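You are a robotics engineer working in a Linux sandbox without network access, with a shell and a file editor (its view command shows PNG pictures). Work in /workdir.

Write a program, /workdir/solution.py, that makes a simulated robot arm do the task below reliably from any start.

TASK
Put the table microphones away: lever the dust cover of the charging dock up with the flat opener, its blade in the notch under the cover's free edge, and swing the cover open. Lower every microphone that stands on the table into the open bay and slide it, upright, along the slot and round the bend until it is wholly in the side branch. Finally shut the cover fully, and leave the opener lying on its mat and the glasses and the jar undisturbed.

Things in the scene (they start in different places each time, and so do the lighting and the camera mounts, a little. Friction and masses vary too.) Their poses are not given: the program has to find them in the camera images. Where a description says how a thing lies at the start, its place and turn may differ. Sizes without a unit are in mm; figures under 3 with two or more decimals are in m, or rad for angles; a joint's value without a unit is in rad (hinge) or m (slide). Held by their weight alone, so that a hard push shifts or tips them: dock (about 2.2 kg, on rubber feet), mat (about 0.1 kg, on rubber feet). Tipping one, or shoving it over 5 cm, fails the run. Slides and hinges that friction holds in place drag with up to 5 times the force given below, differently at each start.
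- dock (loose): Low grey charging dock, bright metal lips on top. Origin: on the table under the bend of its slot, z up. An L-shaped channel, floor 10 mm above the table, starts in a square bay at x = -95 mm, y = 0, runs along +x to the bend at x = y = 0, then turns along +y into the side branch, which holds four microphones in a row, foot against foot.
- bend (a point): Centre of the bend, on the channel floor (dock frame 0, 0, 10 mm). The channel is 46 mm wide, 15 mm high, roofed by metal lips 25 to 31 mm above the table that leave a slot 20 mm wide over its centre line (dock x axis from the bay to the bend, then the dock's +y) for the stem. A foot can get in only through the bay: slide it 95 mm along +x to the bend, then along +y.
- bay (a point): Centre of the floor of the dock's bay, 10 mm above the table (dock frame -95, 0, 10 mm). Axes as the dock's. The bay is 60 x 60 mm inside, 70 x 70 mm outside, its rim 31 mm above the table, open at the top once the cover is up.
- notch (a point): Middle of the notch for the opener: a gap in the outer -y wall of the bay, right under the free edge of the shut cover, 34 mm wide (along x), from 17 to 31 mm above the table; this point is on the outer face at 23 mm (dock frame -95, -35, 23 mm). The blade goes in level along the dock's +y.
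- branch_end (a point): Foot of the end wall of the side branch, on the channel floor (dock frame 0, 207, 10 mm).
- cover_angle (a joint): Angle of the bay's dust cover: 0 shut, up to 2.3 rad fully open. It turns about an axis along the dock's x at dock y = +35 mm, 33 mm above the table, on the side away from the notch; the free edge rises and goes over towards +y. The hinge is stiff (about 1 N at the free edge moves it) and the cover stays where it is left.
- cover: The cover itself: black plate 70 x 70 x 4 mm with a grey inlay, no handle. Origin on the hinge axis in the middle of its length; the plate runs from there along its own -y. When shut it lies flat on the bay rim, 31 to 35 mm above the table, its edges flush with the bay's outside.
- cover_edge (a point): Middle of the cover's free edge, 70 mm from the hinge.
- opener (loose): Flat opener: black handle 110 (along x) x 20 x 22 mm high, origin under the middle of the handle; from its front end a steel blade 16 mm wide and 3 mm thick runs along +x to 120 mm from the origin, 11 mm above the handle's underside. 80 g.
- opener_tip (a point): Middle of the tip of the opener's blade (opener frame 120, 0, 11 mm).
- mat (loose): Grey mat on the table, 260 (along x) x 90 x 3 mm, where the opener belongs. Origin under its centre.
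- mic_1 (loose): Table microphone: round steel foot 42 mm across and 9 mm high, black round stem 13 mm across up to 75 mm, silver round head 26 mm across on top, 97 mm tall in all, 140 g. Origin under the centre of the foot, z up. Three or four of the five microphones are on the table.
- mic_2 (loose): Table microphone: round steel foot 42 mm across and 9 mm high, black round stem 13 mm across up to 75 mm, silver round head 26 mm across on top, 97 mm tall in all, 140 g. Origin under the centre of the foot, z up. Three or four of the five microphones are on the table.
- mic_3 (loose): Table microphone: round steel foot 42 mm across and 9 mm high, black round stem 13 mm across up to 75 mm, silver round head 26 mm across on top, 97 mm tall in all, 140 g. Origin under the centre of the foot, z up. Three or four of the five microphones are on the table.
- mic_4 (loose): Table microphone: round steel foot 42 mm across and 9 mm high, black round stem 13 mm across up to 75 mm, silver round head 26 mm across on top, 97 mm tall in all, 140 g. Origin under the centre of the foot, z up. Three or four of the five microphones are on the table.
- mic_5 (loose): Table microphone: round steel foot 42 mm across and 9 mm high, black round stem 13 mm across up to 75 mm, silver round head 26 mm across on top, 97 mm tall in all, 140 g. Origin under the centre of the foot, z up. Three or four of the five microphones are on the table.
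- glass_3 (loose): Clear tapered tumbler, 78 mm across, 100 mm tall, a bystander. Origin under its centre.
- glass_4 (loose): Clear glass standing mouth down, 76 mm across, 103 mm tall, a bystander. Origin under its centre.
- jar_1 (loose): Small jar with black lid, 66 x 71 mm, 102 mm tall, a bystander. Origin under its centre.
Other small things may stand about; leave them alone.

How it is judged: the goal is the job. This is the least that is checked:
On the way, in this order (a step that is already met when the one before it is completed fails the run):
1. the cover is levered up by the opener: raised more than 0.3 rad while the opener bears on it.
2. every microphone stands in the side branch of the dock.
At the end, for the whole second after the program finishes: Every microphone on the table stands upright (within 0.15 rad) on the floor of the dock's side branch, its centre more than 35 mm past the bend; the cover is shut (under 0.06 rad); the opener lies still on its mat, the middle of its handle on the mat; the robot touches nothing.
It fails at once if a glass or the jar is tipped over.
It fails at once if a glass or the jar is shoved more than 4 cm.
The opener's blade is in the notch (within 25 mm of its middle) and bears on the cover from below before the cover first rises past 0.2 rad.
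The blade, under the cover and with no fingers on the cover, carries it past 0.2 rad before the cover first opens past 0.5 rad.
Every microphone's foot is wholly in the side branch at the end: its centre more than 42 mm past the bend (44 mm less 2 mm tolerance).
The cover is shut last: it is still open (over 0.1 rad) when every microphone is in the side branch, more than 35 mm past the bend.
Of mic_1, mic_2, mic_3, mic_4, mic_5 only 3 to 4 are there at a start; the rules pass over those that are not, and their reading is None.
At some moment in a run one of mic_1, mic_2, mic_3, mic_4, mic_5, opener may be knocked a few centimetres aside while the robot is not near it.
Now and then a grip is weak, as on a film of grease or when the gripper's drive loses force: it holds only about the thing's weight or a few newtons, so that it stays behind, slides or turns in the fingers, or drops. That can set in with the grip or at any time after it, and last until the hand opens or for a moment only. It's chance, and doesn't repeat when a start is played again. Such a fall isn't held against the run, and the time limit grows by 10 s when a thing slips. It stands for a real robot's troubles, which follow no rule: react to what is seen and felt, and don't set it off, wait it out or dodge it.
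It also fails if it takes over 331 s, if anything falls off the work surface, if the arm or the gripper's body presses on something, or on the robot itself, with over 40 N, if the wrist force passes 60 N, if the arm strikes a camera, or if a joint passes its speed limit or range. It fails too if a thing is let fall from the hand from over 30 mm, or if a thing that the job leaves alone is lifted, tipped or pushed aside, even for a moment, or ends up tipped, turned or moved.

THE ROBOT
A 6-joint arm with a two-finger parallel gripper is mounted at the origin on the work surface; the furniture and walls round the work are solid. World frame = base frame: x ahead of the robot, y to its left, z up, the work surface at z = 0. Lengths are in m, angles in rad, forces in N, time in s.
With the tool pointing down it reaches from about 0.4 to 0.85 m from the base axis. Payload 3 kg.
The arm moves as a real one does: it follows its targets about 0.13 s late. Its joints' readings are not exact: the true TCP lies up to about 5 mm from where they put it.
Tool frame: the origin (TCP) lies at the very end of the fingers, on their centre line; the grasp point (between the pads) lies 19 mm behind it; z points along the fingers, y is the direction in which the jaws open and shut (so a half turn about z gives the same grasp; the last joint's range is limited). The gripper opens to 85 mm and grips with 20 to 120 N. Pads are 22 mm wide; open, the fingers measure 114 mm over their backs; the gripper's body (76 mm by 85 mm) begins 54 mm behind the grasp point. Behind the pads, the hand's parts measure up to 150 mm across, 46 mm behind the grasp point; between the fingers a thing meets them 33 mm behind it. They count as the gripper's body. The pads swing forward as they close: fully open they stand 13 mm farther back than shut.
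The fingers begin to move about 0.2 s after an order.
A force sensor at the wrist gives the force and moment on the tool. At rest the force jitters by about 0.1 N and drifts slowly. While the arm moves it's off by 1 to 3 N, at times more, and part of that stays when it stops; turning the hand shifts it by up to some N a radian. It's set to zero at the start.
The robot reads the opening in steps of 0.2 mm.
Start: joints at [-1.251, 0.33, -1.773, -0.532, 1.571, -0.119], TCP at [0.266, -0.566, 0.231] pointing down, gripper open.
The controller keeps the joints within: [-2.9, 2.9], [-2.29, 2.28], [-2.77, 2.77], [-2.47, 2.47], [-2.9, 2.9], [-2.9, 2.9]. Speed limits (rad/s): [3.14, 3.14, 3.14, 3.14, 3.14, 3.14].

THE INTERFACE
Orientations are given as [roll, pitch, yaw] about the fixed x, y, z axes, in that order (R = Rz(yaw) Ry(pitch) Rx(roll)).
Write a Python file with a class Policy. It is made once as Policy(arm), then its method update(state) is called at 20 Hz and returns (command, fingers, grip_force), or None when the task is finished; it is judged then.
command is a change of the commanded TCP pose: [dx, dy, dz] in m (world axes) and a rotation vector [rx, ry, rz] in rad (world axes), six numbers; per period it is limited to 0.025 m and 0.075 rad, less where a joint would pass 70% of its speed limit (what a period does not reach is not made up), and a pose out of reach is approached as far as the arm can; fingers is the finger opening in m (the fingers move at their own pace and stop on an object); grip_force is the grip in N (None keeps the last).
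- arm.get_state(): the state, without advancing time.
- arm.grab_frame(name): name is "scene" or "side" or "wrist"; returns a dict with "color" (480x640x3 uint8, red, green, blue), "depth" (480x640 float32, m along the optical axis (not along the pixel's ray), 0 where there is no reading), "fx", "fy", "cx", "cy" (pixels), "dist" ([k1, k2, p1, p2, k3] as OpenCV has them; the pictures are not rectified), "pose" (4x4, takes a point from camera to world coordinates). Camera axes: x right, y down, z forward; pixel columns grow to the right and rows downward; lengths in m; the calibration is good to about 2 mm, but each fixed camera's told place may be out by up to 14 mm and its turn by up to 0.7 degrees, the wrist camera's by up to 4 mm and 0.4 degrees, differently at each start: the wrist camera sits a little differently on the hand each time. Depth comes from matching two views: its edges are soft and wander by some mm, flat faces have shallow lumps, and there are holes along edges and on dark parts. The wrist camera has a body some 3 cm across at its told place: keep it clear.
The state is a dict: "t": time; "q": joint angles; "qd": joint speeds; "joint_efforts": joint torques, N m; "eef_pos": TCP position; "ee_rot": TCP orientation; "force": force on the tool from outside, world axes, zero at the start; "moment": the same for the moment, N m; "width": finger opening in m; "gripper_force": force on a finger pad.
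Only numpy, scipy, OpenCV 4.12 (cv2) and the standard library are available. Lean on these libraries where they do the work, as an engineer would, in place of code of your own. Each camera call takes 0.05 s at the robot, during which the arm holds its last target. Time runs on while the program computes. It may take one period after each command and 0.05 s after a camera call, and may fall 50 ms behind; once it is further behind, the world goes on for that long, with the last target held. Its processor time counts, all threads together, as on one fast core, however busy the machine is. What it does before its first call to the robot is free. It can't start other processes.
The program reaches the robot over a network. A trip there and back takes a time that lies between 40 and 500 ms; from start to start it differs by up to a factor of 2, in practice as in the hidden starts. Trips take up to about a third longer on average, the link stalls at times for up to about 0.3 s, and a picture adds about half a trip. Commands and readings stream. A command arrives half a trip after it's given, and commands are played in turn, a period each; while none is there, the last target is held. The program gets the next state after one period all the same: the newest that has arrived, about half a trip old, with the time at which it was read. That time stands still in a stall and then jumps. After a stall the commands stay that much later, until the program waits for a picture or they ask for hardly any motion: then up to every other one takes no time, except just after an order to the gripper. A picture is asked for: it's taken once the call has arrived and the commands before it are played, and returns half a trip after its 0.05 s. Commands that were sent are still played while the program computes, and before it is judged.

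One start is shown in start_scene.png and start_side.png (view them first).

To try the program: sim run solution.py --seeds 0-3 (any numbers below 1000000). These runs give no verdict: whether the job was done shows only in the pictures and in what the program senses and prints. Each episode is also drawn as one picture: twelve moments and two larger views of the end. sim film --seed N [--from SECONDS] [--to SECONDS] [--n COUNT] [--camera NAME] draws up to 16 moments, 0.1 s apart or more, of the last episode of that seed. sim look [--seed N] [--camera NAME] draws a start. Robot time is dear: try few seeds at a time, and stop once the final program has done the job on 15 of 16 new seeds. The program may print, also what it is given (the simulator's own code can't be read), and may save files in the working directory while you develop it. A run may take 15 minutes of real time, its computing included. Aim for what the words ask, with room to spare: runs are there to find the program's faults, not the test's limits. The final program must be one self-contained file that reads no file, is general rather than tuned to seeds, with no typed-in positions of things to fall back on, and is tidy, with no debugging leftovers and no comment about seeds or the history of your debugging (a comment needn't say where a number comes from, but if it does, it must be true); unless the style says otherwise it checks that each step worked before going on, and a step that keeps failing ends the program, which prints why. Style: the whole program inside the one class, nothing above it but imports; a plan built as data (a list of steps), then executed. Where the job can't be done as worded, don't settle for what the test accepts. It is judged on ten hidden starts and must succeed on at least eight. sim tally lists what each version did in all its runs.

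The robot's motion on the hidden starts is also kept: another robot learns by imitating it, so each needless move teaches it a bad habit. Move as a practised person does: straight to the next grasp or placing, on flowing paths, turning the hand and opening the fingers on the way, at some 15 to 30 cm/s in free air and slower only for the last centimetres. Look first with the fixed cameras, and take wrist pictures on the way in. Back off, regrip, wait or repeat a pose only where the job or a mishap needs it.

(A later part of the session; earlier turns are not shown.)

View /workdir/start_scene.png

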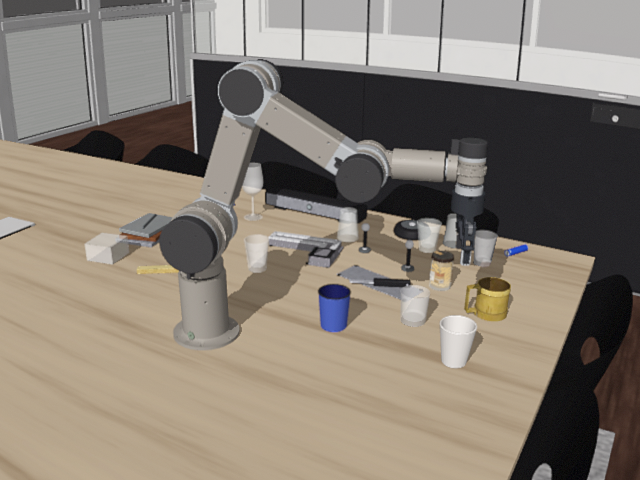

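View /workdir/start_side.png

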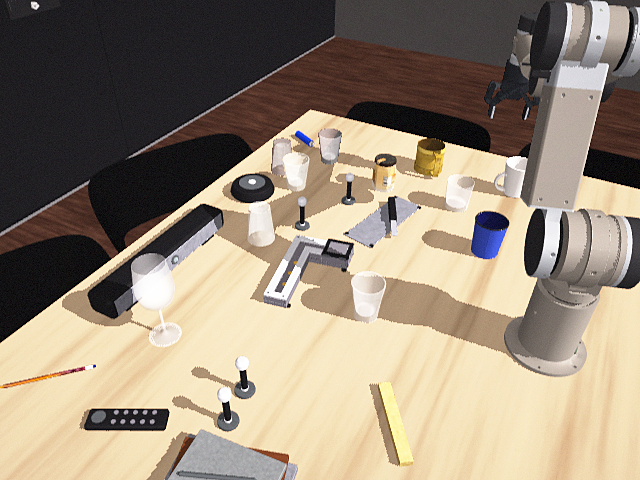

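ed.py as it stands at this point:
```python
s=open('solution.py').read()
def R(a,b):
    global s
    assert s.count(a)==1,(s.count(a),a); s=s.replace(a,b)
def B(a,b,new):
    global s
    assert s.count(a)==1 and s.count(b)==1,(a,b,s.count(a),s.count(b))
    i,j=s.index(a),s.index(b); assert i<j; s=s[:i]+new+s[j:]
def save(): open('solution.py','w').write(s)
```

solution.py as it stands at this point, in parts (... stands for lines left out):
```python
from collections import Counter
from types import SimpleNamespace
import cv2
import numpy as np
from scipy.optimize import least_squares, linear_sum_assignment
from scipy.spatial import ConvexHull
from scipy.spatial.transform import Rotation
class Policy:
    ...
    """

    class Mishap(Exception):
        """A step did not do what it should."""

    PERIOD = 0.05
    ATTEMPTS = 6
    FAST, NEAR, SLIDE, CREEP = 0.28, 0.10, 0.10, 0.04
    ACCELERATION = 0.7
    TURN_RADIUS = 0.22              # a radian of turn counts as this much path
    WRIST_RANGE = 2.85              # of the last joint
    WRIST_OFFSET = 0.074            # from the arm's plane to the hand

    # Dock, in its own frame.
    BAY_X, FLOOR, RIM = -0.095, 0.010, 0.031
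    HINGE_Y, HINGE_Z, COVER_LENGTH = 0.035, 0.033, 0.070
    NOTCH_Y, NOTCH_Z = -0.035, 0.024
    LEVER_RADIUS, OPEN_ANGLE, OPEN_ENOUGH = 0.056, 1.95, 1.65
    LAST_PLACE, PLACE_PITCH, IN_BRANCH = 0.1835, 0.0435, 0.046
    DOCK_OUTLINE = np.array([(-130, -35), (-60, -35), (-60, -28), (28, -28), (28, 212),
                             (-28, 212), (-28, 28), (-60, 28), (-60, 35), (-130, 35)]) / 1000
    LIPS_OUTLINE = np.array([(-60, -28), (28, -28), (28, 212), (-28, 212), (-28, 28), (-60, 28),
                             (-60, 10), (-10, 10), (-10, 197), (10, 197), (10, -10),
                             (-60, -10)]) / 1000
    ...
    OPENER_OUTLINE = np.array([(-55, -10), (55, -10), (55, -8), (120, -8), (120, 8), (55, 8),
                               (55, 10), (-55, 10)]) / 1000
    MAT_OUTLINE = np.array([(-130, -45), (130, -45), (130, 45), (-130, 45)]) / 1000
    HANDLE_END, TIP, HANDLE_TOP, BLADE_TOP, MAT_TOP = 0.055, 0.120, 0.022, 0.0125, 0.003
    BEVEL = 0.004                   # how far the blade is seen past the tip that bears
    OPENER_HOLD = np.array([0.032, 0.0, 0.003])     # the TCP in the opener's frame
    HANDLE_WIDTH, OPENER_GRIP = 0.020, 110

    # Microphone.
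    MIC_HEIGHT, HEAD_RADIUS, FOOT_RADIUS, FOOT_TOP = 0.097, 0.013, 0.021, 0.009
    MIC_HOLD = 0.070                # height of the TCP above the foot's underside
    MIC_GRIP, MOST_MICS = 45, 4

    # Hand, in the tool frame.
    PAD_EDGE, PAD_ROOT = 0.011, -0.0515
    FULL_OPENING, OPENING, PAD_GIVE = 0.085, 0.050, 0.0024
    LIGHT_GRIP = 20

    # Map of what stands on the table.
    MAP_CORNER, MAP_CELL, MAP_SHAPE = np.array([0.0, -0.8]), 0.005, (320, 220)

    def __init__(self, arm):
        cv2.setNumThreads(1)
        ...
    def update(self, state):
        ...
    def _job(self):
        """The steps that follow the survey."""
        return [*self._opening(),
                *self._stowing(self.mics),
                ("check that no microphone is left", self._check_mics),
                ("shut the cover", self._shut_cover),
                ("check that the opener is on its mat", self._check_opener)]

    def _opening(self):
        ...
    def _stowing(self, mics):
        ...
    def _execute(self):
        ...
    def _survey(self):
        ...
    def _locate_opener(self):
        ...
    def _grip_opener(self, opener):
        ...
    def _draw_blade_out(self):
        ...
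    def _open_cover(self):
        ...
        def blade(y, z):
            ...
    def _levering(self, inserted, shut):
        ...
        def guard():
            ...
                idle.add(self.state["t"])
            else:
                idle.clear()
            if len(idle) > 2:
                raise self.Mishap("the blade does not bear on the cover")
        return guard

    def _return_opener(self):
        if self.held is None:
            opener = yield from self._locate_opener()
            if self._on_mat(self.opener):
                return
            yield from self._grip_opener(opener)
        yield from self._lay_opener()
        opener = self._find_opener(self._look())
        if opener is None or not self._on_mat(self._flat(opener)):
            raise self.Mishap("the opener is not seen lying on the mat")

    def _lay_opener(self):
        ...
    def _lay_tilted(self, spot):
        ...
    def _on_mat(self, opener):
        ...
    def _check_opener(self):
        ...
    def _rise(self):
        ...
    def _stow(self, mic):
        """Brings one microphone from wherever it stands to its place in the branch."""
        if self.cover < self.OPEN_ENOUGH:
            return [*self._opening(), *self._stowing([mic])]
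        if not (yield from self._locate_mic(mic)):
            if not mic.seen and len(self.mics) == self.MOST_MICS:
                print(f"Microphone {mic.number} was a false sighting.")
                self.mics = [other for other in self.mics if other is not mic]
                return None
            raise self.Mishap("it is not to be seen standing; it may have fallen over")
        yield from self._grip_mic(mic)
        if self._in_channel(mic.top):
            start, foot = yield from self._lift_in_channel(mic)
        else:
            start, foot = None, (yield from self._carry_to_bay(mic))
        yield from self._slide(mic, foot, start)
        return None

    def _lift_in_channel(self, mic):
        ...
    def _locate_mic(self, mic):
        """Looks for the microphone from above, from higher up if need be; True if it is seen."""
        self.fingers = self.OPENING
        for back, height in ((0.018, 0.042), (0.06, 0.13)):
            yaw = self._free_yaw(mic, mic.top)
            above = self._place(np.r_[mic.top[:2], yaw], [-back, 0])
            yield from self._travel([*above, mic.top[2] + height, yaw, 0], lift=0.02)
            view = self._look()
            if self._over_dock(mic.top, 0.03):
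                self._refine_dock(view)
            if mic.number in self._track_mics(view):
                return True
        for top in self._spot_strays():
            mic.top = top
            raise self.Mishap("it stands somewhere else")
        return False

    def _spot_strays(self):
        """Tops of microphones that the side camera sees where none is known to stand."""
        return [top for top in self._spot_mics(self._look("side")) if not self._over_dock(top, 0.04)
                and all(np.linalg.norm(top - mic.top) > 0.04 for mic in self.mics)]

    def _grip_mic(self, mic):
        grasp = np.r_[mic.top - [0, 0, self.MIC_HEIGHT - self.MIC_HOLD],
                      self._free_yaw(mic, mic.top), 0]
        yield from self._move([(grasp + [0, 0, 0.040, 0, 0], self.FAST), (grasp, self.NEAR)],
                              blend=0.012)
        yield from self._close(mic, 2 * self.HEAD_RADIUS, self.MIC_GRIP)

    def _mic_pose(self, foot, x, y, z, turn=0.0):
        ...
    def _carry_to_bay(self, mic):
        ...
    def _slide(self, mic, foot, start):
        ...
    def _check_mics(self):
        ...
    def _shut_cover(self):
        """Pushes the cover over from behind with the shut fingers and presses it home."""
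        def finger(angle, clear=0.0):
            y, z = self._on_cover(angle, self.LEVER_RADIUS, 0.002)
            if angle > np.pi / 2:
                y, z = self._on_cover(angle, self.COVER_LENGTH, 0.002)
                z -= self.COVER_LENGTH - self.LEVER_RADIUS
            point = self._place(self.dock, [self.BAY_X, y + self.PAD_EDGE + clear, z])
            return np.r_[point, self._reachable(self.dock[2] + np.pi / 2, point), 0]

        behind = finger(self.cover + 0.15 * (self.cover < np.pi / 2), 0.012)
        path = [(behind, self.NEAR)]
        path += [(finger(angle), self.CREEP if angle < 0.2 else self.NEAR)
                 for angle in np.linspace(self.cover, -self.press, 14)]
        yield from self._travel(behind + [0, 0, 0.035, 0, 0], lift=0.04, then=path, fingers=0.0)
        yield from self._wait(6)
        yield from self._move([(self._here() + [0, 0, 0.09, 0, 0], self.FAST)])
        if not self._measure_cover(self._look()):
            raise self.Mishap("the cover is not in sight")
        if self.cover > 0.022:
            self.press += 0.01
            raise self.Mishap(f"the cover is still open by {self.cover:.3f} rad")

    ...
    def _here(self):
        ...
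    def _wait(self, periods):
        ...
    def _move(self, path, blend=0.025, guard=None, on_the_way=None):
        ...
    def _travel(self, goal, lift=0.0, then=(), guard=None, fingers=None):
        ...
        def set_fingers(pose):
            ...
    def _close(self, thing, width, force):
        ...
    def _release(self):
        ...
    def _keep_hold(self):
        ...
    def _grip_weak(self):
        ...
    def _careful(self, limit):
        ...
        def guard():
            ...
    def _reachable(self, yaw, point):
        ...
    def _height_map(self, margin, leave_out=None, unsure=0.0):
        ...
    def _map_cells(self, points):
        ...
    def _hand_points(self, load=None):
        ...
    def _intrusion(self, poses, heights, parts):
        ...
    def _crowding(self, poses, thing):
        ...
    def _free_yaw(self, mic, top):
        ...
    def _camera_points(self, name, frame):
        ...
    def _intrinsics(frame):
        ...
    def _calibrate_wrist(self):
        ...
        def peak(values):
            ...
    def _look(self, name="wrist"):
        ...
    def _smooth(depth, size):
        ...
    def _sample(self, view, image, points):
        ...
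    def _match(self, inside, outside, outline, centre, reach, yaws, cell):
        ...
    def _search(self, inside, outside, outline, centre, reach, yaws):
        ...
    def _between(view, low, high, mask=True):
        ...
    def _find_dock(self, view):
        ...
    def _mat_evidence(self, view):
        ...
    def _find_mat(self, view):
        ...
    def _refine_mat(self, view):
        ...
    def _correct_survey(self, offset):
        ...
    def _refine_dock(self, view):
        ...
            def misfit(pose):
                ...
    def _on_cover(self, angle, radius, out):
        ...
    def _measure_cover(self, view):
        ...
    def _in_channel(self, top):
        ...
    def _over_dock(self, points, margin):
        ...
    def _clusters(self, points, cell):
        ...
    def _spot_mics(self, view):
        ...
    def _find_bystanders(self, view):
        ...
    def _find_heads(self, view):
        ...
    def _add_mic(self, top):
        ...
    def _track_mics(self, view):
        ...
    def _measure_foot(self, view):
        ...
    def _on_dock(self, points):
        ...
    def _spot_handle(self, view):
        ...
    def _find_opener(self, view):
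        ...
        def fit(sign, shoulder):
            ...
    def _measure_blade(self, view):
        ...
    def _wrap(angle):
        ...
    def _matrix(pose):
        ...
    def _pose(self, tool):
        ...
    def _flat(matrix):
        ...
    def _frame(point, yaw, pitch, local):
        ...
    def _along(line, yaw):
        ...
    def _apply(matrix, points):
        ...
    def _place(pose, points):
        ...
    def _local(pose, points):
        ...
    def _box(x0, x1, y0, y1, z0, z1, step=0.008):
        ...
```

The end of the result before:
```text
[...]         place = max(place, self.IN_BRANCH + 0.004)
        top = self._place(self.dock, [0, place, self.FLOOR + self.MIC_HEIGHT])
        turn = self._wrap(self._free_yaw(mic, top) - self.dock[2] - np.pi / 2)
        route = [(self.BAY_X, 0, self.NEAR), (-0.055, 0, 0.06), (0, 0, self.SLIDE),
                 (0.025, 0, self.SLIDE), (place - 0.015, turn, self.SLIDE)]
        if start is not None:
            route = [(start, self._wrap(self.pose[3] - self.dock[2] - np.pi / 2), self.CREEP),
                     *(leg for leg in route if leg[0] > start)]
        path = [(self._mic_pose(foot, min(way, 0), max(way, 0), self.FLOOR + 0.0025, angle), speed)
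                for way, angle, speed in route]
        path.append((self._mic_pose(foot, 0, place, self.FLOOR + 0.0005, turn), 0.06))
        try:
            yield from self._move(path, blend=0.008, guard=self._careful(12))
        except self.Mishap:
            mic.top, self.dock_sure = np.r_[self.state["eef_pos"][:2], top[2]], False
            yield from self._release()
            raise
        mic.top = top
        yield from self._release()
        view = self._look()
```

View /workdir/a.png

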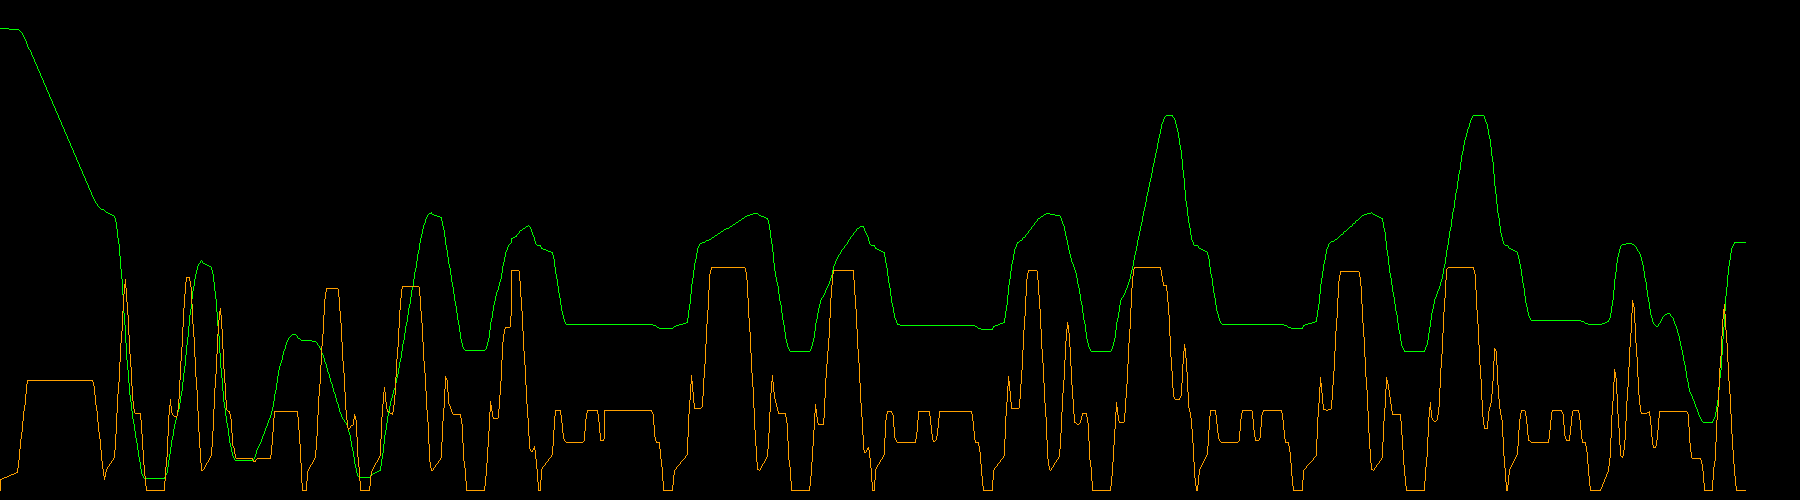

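```bash
cd /workdir; python3 - <<'E'
from ed import *
R("TURN_RADIUS = 0.22 ","TURN_RADIUS = 0.20 ")
R('"check that no microphone is left"','"look for microphones left over"')
R('"check that the opener is on its mat"','"look whether the opener is still on its mat"')
R("""            return [*self._opening(), *self._stowing([mic])]
""","""            self.plan[:0] = self._opening()
            raise self.Mishap("the cover has to be opened again")
""")
R("""is not mic]
                return None
""","""is not mic]
                return
""")
R("""        yield from self._slide(mic, foot, start)
        return None
""","""        yield from self._slide(mic, foot, start)
""")
R("""        for top in self._spot_strays():
            mic.top = top
""","""        strays = self._spot_strays()
        if strays:
            mic.top = strays[0]
""")
R("[self.BAY_X, y + self.PAD_EDGE + clear, z]","[self.BAY_X + 0.012, y + self.PAD_EDGE + clear, z]")
R("self.press += 0.01\n","self.press += 0.006\n")
R("    def _return_opener(self):\n",'    def _return_opener(self):\n        """Lays the opener on its mat, fetching it first if it is neither held nor there."""\n')
R("    def _grip_mic(self, mic):\n",'    def _grip_mic(self, mic):\n        """Comes down round the head and grips it."""\n')
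R("    FAST, NEAR, SLIDE, CREEP = 0.28, 0.10, 0.10, 0.04\n","    FAST, NEAR, SLIDE, CREEP = 0.28, 0.10, 0.10, 0.04     # speeds\n")
R("    PAD_EDGE, PAD_ROOT = 0.011, -0.0515\n","    PAD_EDGE, PAD_ROOT = 0.011, -0.0515     # x of the pads' side; z of their upper end when open\n")
R("    FULL_OPENING, OPENING, PAD_GIVE = 0.085, 0.050, 0.0024\n","    PAD_GIVE = 0.0024               # a gripped thing reads this much narrower\n    FULL_OPENING, OPENING = 0.085, 0.050\n")
save()
E
sed -n '470,$p' solution.py; awk 'length>104' solution.py | wc -l; wc -l solution.py
```

```bash
cd /workdir; sim run solution.py --seeds 100-107 2>&1 | grep -v -E "done: (survey|lever|lay|look|stow)|printed"
```

```text
            yield from self._release()
            raise
        mic.top = top
        yield from self._release()
        view = self._look()
        self._refine_dock(view)
        if mic.number not in self._track_mics(view):
            raise self.Mishap("it is not seen in the branch")
        reached = self._local(self.dock, mic.top)[1]
        if not self._in_channel(mic.top) or reached < max(place - 0.004, self.IN_BRANCH):
            raise self.Mishap("it stopped short of its place")
        mic.stowed = True

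    def _check_mics(self):
        """Looks over the table once more for a microphone that was missed."""
        yield from self._wait(1)
        if len(self.mics) < self.MOST_MICS:
            for top in self._spot_strays()[:self.MOST_MICS - len(self.mics)]:
                self._add_mic(top)
        return self._stowing([mic for mic in self.mics if not mic.stowed])

    # ------------------------------------------------------- steps: the cover

    def _shut_cover(self):
        """Pushes the cover over from behind with the shut fingers and presses it home."""
        def finger(angle, clear=0.0):
            y, z = self._on_cover(angle, self.LEVER_RADIUS, 0.002)
            if angle > np.pi / 2:
                y, z = self._on_cover(angle, self.COVER_LENGTH, 0.002)
                z -= self.COVER_LENGTH - self.LEVER_RADIUS
            point = self._place(self.dock, [self.BAY_X + 0.012, y + self.PAD_EDGE + clear, z])
            return np.r_[point, self._reachable(self.dock[2] + np.pi / 2, point), 0]

        behind = finger(self.cover + 0.15 * (self.cover < np.pi / 2), 0.012)
        path = [(behind, self.NEAR)]
        path += [(finger(angle), self.CREEP if angle < 0.2 else self.NEAR)
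                 for angle in np.linspace(self.cover, -self.press, 14)]
        yield from self._travel(behind + [0, 0, 0.035, 0, 0], lift=0.04, then=path, fingers=0.0)
        yield from self._wait(6)
        yield from self._move([(self._here() + [0, 0, 0.09, 0, 0], self.FAST)])
        if not self._measure_cover(self._look()):
            raise self.Mishap("the cover is not in sight")
        if self.cover > 0.022:
            self.press += 0.006
            raise self.Mishap(f"the cover is still open by {self.cover:.3f} rad")

    # ---------------------------------------------------------------- motion

    def _here(self):
        """The commanded hand pose, its height counted from the table."""
        return self.pose - [0, 0, self.sag, 0, 0]

    def _wait(self, periods):
        for _ in range(periods):
            yield np.zeros(6)

    def _move(self, path, blend=0.025, guard=None, on_the_way=None):
        """Flows through (pose, speed) waypoints with rounded corners, from rest to rest.

        `guard` is called each period; `on_the_way` too, with the pose reached.
        """
        scale = np.array([1, 1, 1, self.TURN_RADIUS, self.TURN_RADIUS])
        knots, speeds = [self._here() * scale], []
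        for pose, speed in path:
            if np.linalg.norm(pose * scale - knots[-1]) > 1e-4:
                knots.append(pose * scale)
                speeds.append(speed)
        if not speeds:
            return
        legs = np.diff(knots, axis=0)
        lengths = np.linalg.norm(legs, axis=1)
        cuts = np.r_[0, np.minimum(blend, np.minimum(lengths[:-1], lengths[1:]) / 2), 0]
        points, limits = [knots[0]], [0.0]
        for i, (leg, length, speed) in enumerate(zip(legs, lengths, speeds)):
            leave, corner = knots[i + 1] - leg / length * cuts[i + 1], knots[i + 1]
            straight = np.linalg.norm(leave - points[-1])
            if straight > 1e-6:
                count = int(straight / 0.002) + 2
                points.extend(np.linspace(points[-1], leave, count + 1)[1:])
                limits.extend([speed] * count)
            if i + 1 < len(legs):
                onward = legs[i + 1] / lengths[i + 1]
                bend = np.linalg.norm(onward - leg / length) + 1e-6
                limit = np.sqrt(self.ACCELERATION * cuts[i + 1] / bend)
                for u in np.linspace(0, 1, 9)[1:]:
                    points.append((1 - u) ** 2 * leave + 2 * u * (1 - u) * corner
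                                  + u ** 2 * (corner + onward * cuts[i + 1]))
                    limits.append(min(limit, speed if u <= 0.5 else speeds[i + 1]))
        limits[-1] = 0.0
        points, squares = np.array(points), np.square(limits)
        steps = np.linalg.norm(np.diff(points, axis=0), axis=1)
        gain = 2 * self.ACCELERATION * np.r_[0, np.cumsum(steps)]
        squares = np.minimum.accumulate(squares - gain) + gain
        squares = np.minimum.accumulate((squares + gain)[::-1])[::-1] - gain
        pace = np.sqrt(np.maximum(squares, 1e-8))
        times = np.r_[0, np.cumsum(2 * steps / (pace[:-1] + pace[1:]))]
        ticks = np.linspace(0, times[-1], int(times[-1] / self.PERIOD) + 2)[1:]
        poses = np.column_stack([np.interp(ticks, times, axis) for axis in points.T]) / scale
        for pose in poses:
            if guard:
                guard()
            if on_the_way:
                on_the_way(pose)
            pose = pose + [0, 0, self.sag, 0, 0]
            turn = self._matrix(pose)[:3, :3] @ self._matrix(self.pose)[:3, :3].T
            command = np.r_[pose[:3] - self.pose[:3], Rotation.from_matrix(turn).as_rotvec()]
            self.pose = pose
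            yield command

    def _travel(self, goal, lift=0.0, then=(), guard=None, fingers=None):
        """Goes straight to `goal`, arching over what is in the way, and on through `then`."""
        start, goal = self._here(), np.array(goal, float)
        shares = np.linspace(0, 1, int(np.linalg.norm(goal[:2] - start[:2]) / 0.01) + 5)
        line = start + np.outer(shares, goal - start)
        heights = self._height_map(0.015, self.held, unsure=0.02)
        needed = line[:, 2] + self._intrusion(line, heights, self._hand_points(self.held)) + 0.016
        needed[0] = max(needed[0], start[2] + lift)
        needed[-1] = max(needed[-1], goal[2])
        line[:, 2] = needed
        hull = ConvexHull(np.r_[np.c_[shares, needed], [[0, -9], [1, -9]]])
        arch = line[sorted(i for i in hull.vertices if i < len(line))]
        path = [(pose, self.FAST) for pose in (*arch, goal)]

        def set_fingers(pose):
            if fingers is not None and pose[2] > arch[0, 2] - 0.01:
                self.fingers = fingers

        yield from self._move(path + list(then), guard=guard, on_the_way=set_fingers)

    def _close(self, thing, width, force):
        """Shuts the fingers and checks that they have met something this wide."""
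        self.fingers, self.grip = 0.0, force
        widths = []
        for _ in range(60):
            yield from self._wait(1)
            now, self.held_width = self.state["t"], self.state["width"]
            earlier = [w for t, w in widths if t <= now - 0.08]
            if earlier and earlier[-1] < min(self.held_width + 0.0005, width + 0.008):
                break
            widths.append((now, self.held_width))
        if not -0.003 < self.held_width - (width - self.PAD_GIVE) < 0.004:
            yield from self._release()
            raise self.Mishap(f"the fingers closed to {self.held_width * 1000:.0f} mm")
        self.held, self.firm = thing, True

    def _release(self):
        """Opens the fingers and waits until they are off the thing."""
        self.fingers, self.held = self.OPENING, None
        yield from self._wait(7)

    def _keep_hold(self):
        """A guard that notes a grip giving way, and where the thing was lost if it is gone."""
        if self.state["width"] < 0.006:
            if self.held == "opener":
                yaw = self.state["ee_rot"][2]
                tool = self._matrix(np.r_[self.state["eef_pos"], yaw, 0])
                self.opener = self._flat(tool @ self.hold)
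            else:
                self.held.top = np.r_[self.state["eef_pos"][:2], self.MIC_HEIGHT]
            self.held = None
            raise self.Mishap("it slipped out of the fingers")
        if self.state["width"] < self.held_width - 0.0025:
            self.firm = False

    def _grip_weak(self):
        return not self.firm or self.state["gripper_force"] < 0.5 * self.grip

    def _careful(self, limit):
        """A guard against losing the load and against a force over `limit`."""
        rest = self.state["force"].copy()

        def guard():
            self._keep_hold()
            force = np.linalg.norm(self.state["force"] - rest)
            if force > limit:
                raise self.Mishap(f"met a force of {force:.0f} N")
        return guard

    def _reachable(self, yaw, point):
        """The hand's yaw at `point` nearest to `yaw` within the last joint's range."""
        middle = np.arctan2(point[1], point[0]) - np.arcsin(self.WRIST_OFFSET / np.hypot(*point[:2]))
        return middle + np.clip(self._wrap(yaw - middle), -self.WRIST_RANGE, self.WRIST_RANGE)

    # ------------------------------------------------------------- clearance

    def _height_map(self, margin, leave_out=None, unsure=0.0):
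        """Heights of everything on the table but `leave_out`, each widened by `margin`.

        Loose microphones, which may have been knocked, are widened by `unsure` as well.
        """
        points = [self.bystanders]
        for mic in self.mics:
            if mic is not leave_out:
                half = 0.01 if mic.stowed else 0.01 + unsure
                points.append(self._box(-half, half, -half, half, 0, 0, 0.005) + mic.top)
        if leave_out != "opener":
            points.append(self._place(self.opener, self._box(-0.055, 0.12, -0.01, 0.01, 0.025, 0.025)))
        dock = [self._box(-0.13, 0.028, -0.033, 0.033, self.RIM, self.RIM, 0.005),
                self._box(-0.028, 0.028, 0, 0.212, self.RIM, self.RIM, 0.005)]
        if self.held != "opener":   # a held opener only ever comes at the cover's free side
            dock += [self._box(-0.13, -0.06, y, y, z, z, 0.005) for y, z in
                     (self._on_cover(self.cover, r, 0) for r in np.linspace(0, 0.07, 15))]
        points = np.vstack(points + [self._place(self.dock, np.vstack(dock))])
        heights = np.zeros(self.MAP_SHAPE, np.float32)
        np.maximum.at(heights, self._map_cells(points), points[:, 2].astype(np.float32))
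        size = 2 * round(margin / self.MAP_CELL) + 1
        return cv2.dilate(heights, cv2.getStructuringElement(cv2.MORPH_ELLIPSE, (size, size)))

    def _map_cells(self, points):
        cells = ((points[..., :2] - self.MAP_CORNER) / self.MAP_CELL).astype(int)
        return (np.clip(cells[..., 1], 0, self.MAP_SHAPE[0] - 1),
                np.clip(cells[..., 0], 0, self.MAP_SHAPE[1] - 1))

    def _hand_points(self, load=None):
        """Points on the underside of the hand and of its load, in the tool frame."""
        half = (self.OPENING if load is None else self.held_width) / 2
        parts = [self._box(-0.012, 0.012, -half - 0.014, half + 0.014, 0, 0),
                 self._box(-0.020, 0.020, -half - 0.026, half + 0.026, -0.04, -0.04),
                 self._box(-0.020, 0.020, -0.072, 0.072, -0.058, -0.058),
                 self._box(-0.038, 0.038, -0.042, 0.042, -0.073, -0.073),
                 self._box(-0.045, 0.045, -0.045, 0.045, -0.16, -0.16),
                 self._box(0.060, 0.092, -0.015, 0.020, -0.127, -0.127)]
        if load == "opener":
            parts.append(self._apply(self.hold, self._box(-0.055, 0.12, -0.01, 0.01, 0, 0)))
            if not self.firm:
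                parts.append(self._box(-0.05, 0.05, -0.01, 0.01, 0.07, 0.07))
        elif load is not None:
            low = self.MIC_HOLD + 0.005
            disc = self._box(-0.021, 0.021, -0.021, 0.021, low, low, 0.007)
            parts.append(disc[np.hypot(disc[:, 0], disc[:, 1]) < 0.023])
        return np.vstack(parts)

    def _intrusion(self, poses, heights, parts):
        """For each hand pose, how far the points `parts` would dip into the height map."""
        points = np.array([self._apply(self._matrix(pose), parts) for pose in poses])
        return (heights[self._map_cells(points)] - points[..., 2]).max(axis=1)

    def _crowding(self, poses, thing):
        """For each pose of the open hand round `thing`: 0 if it has room, up to 3 if it has none."""
        parts = self._hand_points()
        return sum(self._intrusion(poses, self._height_map(margin, thing), parts) > 0
                   for margin in (0.005, 0.010, 0.015))

    def _free_yaw(self, mic, top):
        """The hand's yaw for holding a head at `top`: jaws across the branch if there is room."""
        yaws = [self._reachable(self.dock[2] + np.pi / 2 + turn, top)
                for turn in (0, -0.3, 0.3, -0.6, 0.6, -0.9, 0.9, -1.2, -1.57)]
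        height = top[2] - self.MIC_HEIGHT + self.MIC_HOLD - 0.005
        return yaws[self._crowding([[*top[:2], height, yaw, 0] for yaw in yaws], mic).argmin()]

    # --------------------------------------------------------------- cameras

    def _camera_points(self, name, frame):
        """The picture's points in the camera's frame, NaN where there is no depth."""
        if name not in self.rays:
            rows, columns = frame["depth"].shape
            pixels = np.dstack(np.meshgrid(np.arange(columns), np.arange(rows))).astype(np.float32)
            flat = cv2.undistortPoints(pixels.reshape(-1, 1, 2), self._intrinsics(frame),
                                       frame["dist"]).reshape(rows, columns, 2)
            self.rays[name] = np.dstack([flat, np.ones((rows, columns), np.float32)])
        depth = np.where(frame["depth"] > 0, frame["depth"], np.float32("nan"))
        return self.rays[name] * depth[..., None]

    @staticmethod
    def _intrinsics(frame):
        return np.array([[frame["fx"], 0, frame["cx"]], [0, frame["fy"], frame["cy"]], [0, 0, 1]])

    def _calibrate_wrist(self):
        """Corrects the wrist camera's told mount by where it sees the open finger pads."""
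        def peak(values):
            if len(values) < 20:
                raise self.Mishap("the finger pads are not in sight")
            counts, edges = np.histogram(values, np.arange(-0.1, 0.1, 0.0003))
            value = edges[np.convolve(counts, np.ones(3), "same").argmax()]
            for _ in range(4):
                value = values[np.abs(values - value) < 0.0007].mean()
            return value

        frame = self.arm.grab_frame("wrist")
        tool = np.eye(4)
        tool[:3, :3] = Rotation.from_euler("xyz", self.state["ee_rot"]).as_matrix()
        tool[:3, 3] = self.state["eef_pos"]
        told = np.linalg.inv(tool) @ frame["pose"]
        points = cv2.transform(self._camera_points("wrist", frame), told[:3]).reshape(-1, 3)
        points = points[(np.abs(points[:, 0]) < 0.018) & (np.abs(points[:, 2] + 0.039) < 0.019)]
        corners = []
        for side in (1, -1):
            x, y, z = points[np.abs(points[:, 1] * side - 0.046) < 0.012].T
            face = peak(y[z > -0.044])
< truncated lines 290-515 >
...           side = np.cross(up, sight) / np.linalg.norm(sight[:2])
            head = eye + sight * (0.086 - eye[2]) / sight[2]
            if (len(group) < 8 or not 0.078 < group[:, 2].max() < 0.112
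                    or np.ptp(group @ side) > 0.036 or np.ptp(group @ np.cross(side, up)) > 0.06
                    or any(np.linalg.norm(top[:2] - head[:2]) < 0.04 for top in tops)):
                continue
            around = head + np.array([[0.024 * side, -0.024 * side, 0.03 * up]])
            free = ~(self._sample(view, view.points[..., 2], around) > 0.075)
            stem = self._sample(view, grey, head + np.outer(np.linspace(-0.055, -0.03, 6), up)[:, None]
                                + np.outer(np.linspace(-0.018, 0.018, 13), side))
            darkest = np.median(stem[:, 4:9].min(axis=1))
            beside = np.median(np.minimum(stem[:, :4].max(axis=1), stem[:, 9:].max(axis=1)))
            bright = self._sample(view, grey, head[None, None])[0, 0]
            if free.all() and darkest < 0.75 * min(bright, beside):
                tops.append(np.r_[head[:2], self.MIC_HEIGHT])
        return tops[:self.MOST_MICS]

    def _find_bystanders(self, view):
        """Points on all that stands on the table apart from the robot, the dock and the opener."""
        solid = np.zeros(self.MAP_SHAPE, np.uint8)
        solid[self._map_cells(self._between(view, 0.015, 0.24, self._smooth(view.frame["depth"], 5)))] = 1
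        _, labels, stats, _ = cv2.connectedComponentsWithStats(cv2.dilate(solid, None))
        solid = (labels > 0) & (stats[labels, cv2.CC_STAT_AREA] > 40)
        points = self._between(view, 0.015, 0.24)
        points = points[solid[self._map_cells(points)]]
        points = points[(np.abs(np.hypot(*points[:, :2].T) - 0.6) < 0.42) & (points[:, 0] > 0)]
        robot = (np.hypot(*(points[:, :2] - self.pose[:2]).T) < 0.12) & (points[:, 2] > 0.15)
        mat = (np.abs(self._local(self.mat, points[:, :2])) < [0.15, 0.08]).all(axis=1)
        return points[~(robot | ((mat | self._over_dock(points, 0.025)) & (points[:, 2] < 0.05)))]

    def _find_heads(self, view):
        """Tops of the upright microphones in a wrist picture."""
        tops = []
        for group in self._clusters(self._between(view, 0.086, 0.135, view.smooth), 0.003):
            height = np.percentile(group[:, 2], 85) if len(group) > 150 else 0
            cap = group[np.abs(group[:, 2] - height) < 0.004, :2]
            if height < 0.09 or len(cap) < 100:
                continue
            near = np.hypot(*(cap - np.median(cap, axis=0)).T) < self.HEAD_RADIUS
            if near.mean() > 0.9 and min(cv2.minAreaRect(cap[near])[1]) > 0.015:
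                tops.append(np.r_[cv2.minEnclosingCircle(cap[near])[0], height])
        return tops

    def _add_mic(self, top):
        number = max((mic.number for mic in self.mics), default=0) + 1
        self.mics.append(SimpleNamespace(number=number, top=top, seen=False, stowed=False))
        self.bystanders = self.bystanders[np.hypot(*(self.bystanders[:, :2] - top[:2]).T) > 0.035]

    def _track_mics(self, view):
        """Matches the heads in a wrist picture to the microphones; returns the numbers seen."""
        mics = [mic for mic in self.mics if mic is not self.held]
        tops = self._find_heads(view)
        distances = np.array([[np.linalg.norm(top[:2] - mic.top[:2]) for mic in mics]
                              for top in tops]).reshape(len(tops), len(mics))
        reach = np.array([0.03 if mic.stowed else 0.16 for mic in mics])
        seen, strangers = [], set(range(len(tops)))
        for i, j in zip(*linear_sum_assignment(np.where(distances < reach, np.sqrt(distances), 1))):
            if distances[i, j] < reach[j]:
                mics[j].top, mics[j].seen = tops[i], True
                seen.append(mics[j].number)
                strangers.remove(i)
        for i in strangers:
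            if len(self.mics) < self.MOST_MICS and abs(tops[i][2] - self.MIC_HEIGHT) < 0.003:
                self._add_mic(tops[i])
        return seen

    def _measure_foot(self, view):
        """The middle of the held foot's underside, ahead of, left of and above the TCP, or None."""
        level = view.tool[2, 3] - self.MIC_HOLD + self.FOOT_TOP
        points = self._between(view, level - 0.024, level + 0.012, view.smooth)
        points = self._local(self._flat(view.tool), points[~self._on_dock(points)])
        points = points[(np.abs(points[:, 0]) < 0.042) & (np.abs(points[:, 1]) < 0.028)]
        if len(points) < 500:
            return None
        terms = np.c_[points[:, :2], np.ones(len(points))]
        misfit = points[:, 2] - np.median(points[:, 2])
        for limit in (0.005, 0.003, 0.002):
            disc = np.abs(misfit) < limit
            plane = np.linalg.lstsq(terms[disc], points[disc, 2], rcond=None)[0]
            misfit = points[:, 2] - terms @ plane
        rim = cv2.convexHull(points[disc, :2].astype(np.float32))[:, 0].astype(float)
        x, y, radius = least_squares(lambda c: (np.hypot(*(rim - c[:2]).T) - c[2]) * 1000,
                                     [*rim.mean(axis=0), self.FOOT_RADIUS], loss="cauchy", f_scale=0.5).x
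        if abs(radius - self.FOOT_RADIUS) > 0.004:
            return None
        return np.array([x, y, plane @ [x, y, 1] - self.FOOT_TOP - view.tool[2, 3]])

    def _on_dock(self, points):
        """Which of the points lie on the dock or on its cover."""
        x, y, z = self._local(self.dock, points).T
        in_bay = (np.abs(x - self.BAY_X) < 0.026) & (np.abs(y) < 0.026) & (z > self.FLOOR + 0.004)
        body = self._over_dock(points, 0.004) & (z < self.RIM + 0.003) & ~in_bay
        y, z = self.HINGE_Y - y, z - self.HINGE_Z
        radius = y * np.cos(self.cover) + z * np.sin(self.cover)
        out = z * np.cos(self.cover) - y * np.sin(self.cover)
        return body | ((np.abs(x - self.BAY_X) < 0.039) & (np.abs(radius - 0.034) < 0.040)
                       & (np.abs(out) < 0.005))

    def _spot_handle(self, view):
        """The flat pose, to a half turn, of the black handle in a fixed camera's picture, or None.

        It is measured from the mat in the same picture, so the camera's error drops out.
        """
        grid = np.dstack(np.meshgrid(np.arange(-0.22, 0.22, 0.004), np.arange(-0.18, 0.18, 0.004), 0))
        grid = self._place(self.mat, grid)
        heights = self._sample(view, view.points[..., 2], grid + [0, 0, 0.013])
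        low = ~(heights > 0.04)
        wood = self._sample(view, view.wood, grid + [0, 0, self.MAT_TOP]) > 0.5
        mat, area = self._match(grid[low & ~wood], grid[wood], self.MAT_OUTLINE, self.mat, 0.04,
                                self.mat[2] + np.linspace(-0.04, 0.04, 3), 0.005)
        light = cv2.blur(self._sample(view, view.colour.max(axis=2), grid + [0, 0, 0.013]), (3, 3))
        free = low & np.isfinite(light) & ~self._over_dock(grid.reshape(-1, 3), 0.03).reshape(low.shape)
        cloth = free & (np.abs(self._local(mat, grid[..., :2])) < [0.12, 0.04]).all(axis=-1)
        if area < 0.012 or cloth.sum() < 400:
            return None
        black, grey = np.percentile(light[free], 0.5), np.percentile(light[cloth], 70)
        dark = (free & (light < 0.75 * black + 0.25 * grey)).astype(np.uint8)
        dark = cv2.morphologyEx(dark, cv2.MORPH_OPEN, np.ones((3, 3), np.uint8))
        handles = []
        for group in self._clusters(np.dstack([grid[..., :2], heights])[dark > 0], 0.006):
            middle = group[:, :2].mean(axis=0)
            axes = np.linalg.svd(group[:, :2] - middle, full_matrices=False)[2]
            length, width = np.ptp(group[:, :2] @ axes.T, axis=0)
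            if 0.085 < length < 0.135 and width < 0.06 and np.isfinite(group[:, 2]).sum() > 40:
                handles.append(np.r_[self._place(self.mat, self._local(mat, middle)),
                                     np.arctan2(axes[0, 1], axes[0, 0])])
        return handles[0] if len(handles) == 1 else None

    def _find_opener(self, view):
        """The 4x4 pose of the opener near where it was last seen, or None; notes a blade on edge."""
        raised, faint = (points[~self._on_dock(points)] for points in
                         (self._between(view, 0.008, 0.07, view.smooth), self._between(view, 0.006, 0.07)))
        middle = (self.TIP - self.HANDLE_END) / 2
        line, _ = self._match(raised, self._between(view, -0.01, 0.006)[::3],
                              self.OPENER_OUTLINE - [middle, 0], self._place(self.opener, [middle, 0]),
                              0.15, np.arange(0, np.pi, 0.1), 0.005)
        for _ in range(2):
            along, across, _ = self._local(line, raised).T
            strip = (np.abs(along) < 0.09) & (np.abs(across) < 0.016)
            if strip.sum() < 800:
                return None
            slope, offset = np.polyfit(along[strip], across[strip], 1)
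            line = np.r_[self._place(line, [0, offset]), line[2] + np.arctan(slope)]
        along, across, z = self._local(line, raised).T
        flanks = np.flatnonzero((np.abs(along) < 0.12) & (np.abs(np.abs(across) - 0.0048) < 0.0015))
        flanks = flanks[::len(flanks) // 600 + 1]
        if len(flanks) < 100:
            return None
        along, z = along[flanks], z[flanks]

        # Beside its centre line a flat opener steps down from the handle to the blade.
        def fit(sign, shoulder):
            ahead = sign * along - shoulder
            tops = z + (self.HANDLE_TOP - self.BLADE_TOP) * (ahead > 0)
            slope = np.cov(ahead, tops, bias=True)[0, 1] / ahead.var()
            height = np.median(tops - slope * ahead)
            errors = np.minimum(np.abs(tops - slope * ahead - height), 0.004)
            errors[(ahead > 0.07) | (ahead < -0.115)] = 0.004
            return errors, sign, shoulder, slope, height

        errors, sign, shoulder, slope, height = min(
            (fit(sign, shoulder) for sign in (1, -1) for shoulder in np.arange(-0.03, 0.07, 0.001)),
            key=lambda result: result[0].mean())
        if errors.mean() > 0.0015:
            return None

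        # On its side only the handle shows there, and the blade is a faint line beyond one end.
        self.on_side = (sign * along[errors < 0.002] > shoulder + 0.008).mean() < 0.05
        if self.on_side:
            handle = (errors < 0.002) & (sign * along < shoulder)
            top_line = np.polyfit(along[handle], z[handle], 1)
            first, last = np.percentile(along[handle], [1, 99])
            along, across, _ = self._local(line, faint).T
            along = along[np.abs(across) < 0.005]
            before = (np.abs(along - (first - 0.04)) < 0.025).sum()
            beyond = (np.abs(along - (last + 0.04)) < 0.025).sum()
            sign, shoulder = (1, last) if beyond >= before else (-1, -first)
            slope, height = sign * top_line[0], np.polyval(top_line, sign * shoulder)
        top = self.HANDLE_WIDTH if self.on_side else self.HANDLE_TOP
        return self._frame(self._place(line, [sign * shoulder, 0, height]), line[2] + np.pi * (sign < 0),
                           -np.arctan(slope), [self.HANDLE_END, 0, top])

    def _measure_blade(self, view):
        """Updates how the opener sits in the hand, and whether firmly, from the blade's top face."""
        x, y, z = self._apply(np.linalg.inv(view.tool), self._between(view, 0.04, 0.3, view.smooth)).T
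        ahead = (np.abs(y) < 0.005) & (x > 0.026) & (np.hypot(x, z) < 0.125)
        x, z, hold = x[ahead], z[ahead], np.eye(4)
        blade = np.zeros(len(x), bool)
        for tilt in np.arange(-1, 1.2, 0.015) if len(x) else ():
            offsets = z * np.cos(tilt) - x * np.sin(tilt)
            counts, edges = np.histogram(offsets, np.arange(-0.04, 0.04, 0.001))
            line = np.abs(offsets - edges[counts.argmax()] - 0.0005) < 0.001
            if line.sum() > blade.sum():
                blade = line
        if blade.sum() < 300:       # hidden: it has swung up against the hand, the handle down
            tilt, point, origin = -0.95, [0, 0, -0.012], [self.OPENER_HOLD[0], 0, 0.012]
        else:
            slope, offset = np.polyfit(x[blade], z[blade], 1)
            tip = np.percentile(x[blade], 99.5) - self.BEVEL
            tilt, point = np.arctan(slope), [tip, 0, offset + slope * tip]
            origin = [self.TIP, 0, self.BLADE_TOP]
        hold[:3, :3] = Rotation.from_euler("YX", [-tilt, np.pi]).as_matrix()
        hold[:3, 3] = point - hold[:3, :3] @ origin
        self.firm &= abs(tilt) < 0.13 and np.linalg.norm(hold[:3, 3] - self.hold[:3, 3]) < 0.012
        self.hold = hold

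    # -------------------------------------------------------------- geometry

    @staticmethod
    def _wrap(angle):
        return (angle + np.pi) % (2 * np.pi) - np.pi

    @staticmethod
    def _matrix(pose):
        """The 4x4 tool frame of a hand pose."""
        matrix = np.eye(4)
        matrix[:3, :3] = Rotation.from_euler("xyz", [np.pi, pose[4], pose[3]]).as_matrix()
        matrix[:3, 3] = pose[:3]
        return matrix

    def _pose(self, tool):
        """The hand pose of a 4x4 tool frame."""
        return np.r_[tool[:3, 3], self._reachable(self._flat(tool)[2], tool[:2, 3]),
                     -np.arcsin(tool[2, 0])]

    @staticmethod
    def _flat(matrix):
        """The flat pose of a 4x4 frame."""
        return np.r_[matrix[:2, 3], np.arctan2(matrix[1, 0], matrix[0, 0])]

    @staticmethod
    def _frame(point, yaw, pitch, local):
        """The 4x4 frame, turned by yaw and pitch, whose point `local` lies at `point`."""
        matrix = np.eye(4)
        matrix[:3, :3] = Rotation.from_euler("ZY", [yaw, pitch]).as_matrix()
        matrix[:3, 3] = point - matrix[:3, :3] @ local
        return matrix

    @staticmethod
    def _along(line, yaw):
        """Of the two directions of a line at the angle `line`, the one nearer to `yaw`."""
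        return yaw + (line - yaw + np.pi / 2) % np.pi - np.pi / 2

    @staticmethod
    def _apply(matrix, points):
        return np.asarray(points) @ matrix[:3, :3].T + matrix[:3, 3]

    @staticmethod
    def _place(pose, points):
        """Points given in a flat pose's frame, in the world; heights stay as they are."""
        points = np.array(points, float)
        c, s = np.cos(pose[2]), np.sin(pose[2])
        points[..., :2] = points[..., :2] @ [[c, s], [-s, c]] + pose[:2]
        return points

    @staticmethod
    def _local(pose, points):
        """The inverse of _place."""
        points = np.array(points, float)
        c, s = np.cos(pose[2]), np.sin(pose[2])
        points[..., :2] = (points[..., :2] - pose[:2]) @ [[c, -s], [s, c]]
        return points

    @staticmethod
    def _box(x0, x1, y0, y1, z0, z1, step=0.008):
        """A grid of points that fills a box."""
        axes = [np.linspace(a, b, int(np.ceil((b - a) / step)) + 1)
                for a, b in ((x0, x1), (y0, y1), (z0, z1))]
        return np.stack(np.meshgrid(*axes), axis=-1).reshape(-1, 3)
4
1252 solution.py
```

```text
seed 100: ran (58.94 s, 0.1 s of it while the program computed)
  peaks (forces smoothed over 0.04 s; joint_speed as a share of its limit): {'wrist_N': 35.52, 'joint_speed': 0.38}
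     19.7 s  could not stow microphone 3: met a force of 41 N
     51.4 s  done: shut the cover
     56.5 s  done: put the opener back on its mat
     57.5 s  done: take the hand away
    The job is done.
seed 101: ran (62.3 s, 0.09 s of it while the program computed)
  peaks (forces smoothed over 0.04 s; joint_speed as a share of its limit): {'wrist_N': 11.74, 'joint_speed': 0.35}
     28.1 s  could not stow microphone 4: it slipped out of the fingers
     60.4 s  done: shut the cover
    The job is done.
seed 102: stopped at 55.08 s: the force at the wrist passed 60 N (55.08 s, 0.08 s of it while the program computed)
  peaks (forces smoothed over 0.04 s; joint_speed as a share of its limit): {'wrist_N': 60.63, 'joint_speed': 0.68}
    Microphone 4 was a false sighting.
seed 103: ran (51.08 s, 0.1 s of it while the program computed)
  peaks (forces smoothed over 0.04 s; joint_speed as a share of its limit): {'wrist_N': 15.22, 'joint_speed': 0.34}
     47.0 s  done: shut the cover
     49.5 s  done: put the opener back on its mat
     49.5 s  done: take the hand away
    The job is done.
seed 104: ran (65.58 s, 0.07 s of it while the program computed)
  peaks (forces smoothed over 0.04 s; joint_speed as a share of its limit): {'wrist_N': 24.77, 'joint_speed': 0.33}
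     22.2 s  could not stow microphone 4: it stopped short of its place
     51.1 s  could not stow microphone 3: it slipped out of the fingers
     63.7 s  done: shut the cover
    The job is done.
seed 105: ran (52.07 s, 0.1 s of it while the program computed)
  peaks (forces smoothed over 0.04 s; joint_speed as a share of its limit): {'wrist_N': 12.44, 'joint_speed': 0.32}
     50.2 s  done: shut the cover
    The job is done.
seed 106: ran (58.6 s, 0.1 s of it while the program computed)
  peaks (forces smoothed over 0.04 s; joint_speed as a share of its limit): {'wrist_N': 9.11, 'joint_speed': 0.29}
     56.8 s  done: shut the cover
    The job is done.
seed 107: ran (67.88 s, 0.09 s of it while the program computed)
  peaks (forces smoothed over 0.04 s; joint_speed as a share of its limit): {'wrist_N': 14.36, 'joint_speed': 0.33}
     31.7 s  could not stow microphone 3: met a force of 14 N
     44.8 s  could not stow microphone 2: the grip on it gave way
     65.9 s  done: shut the cover
    The job is done.
seed 100 drawn, picture: /workdir/pics/film_65_100.png
seed 101 drawn, picture: /workdir/pics/film_65_101.png
seed 102 drawn, picture: /workdir/pics/film_65_102.png
seed 103 drawn, picture: /workdir/pics/film_65_103.png
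seed 104 drawn, picture: /workdir/pics/film_65_104.png
seed 105 drawn, picture: /workdir/pics/film_65_105.png
seed 106 drawn, picture: /workdir/pics/film_65_106.png
seed 107 drawn, picture: /workdir/pics/film_65_107.png
8 run
```

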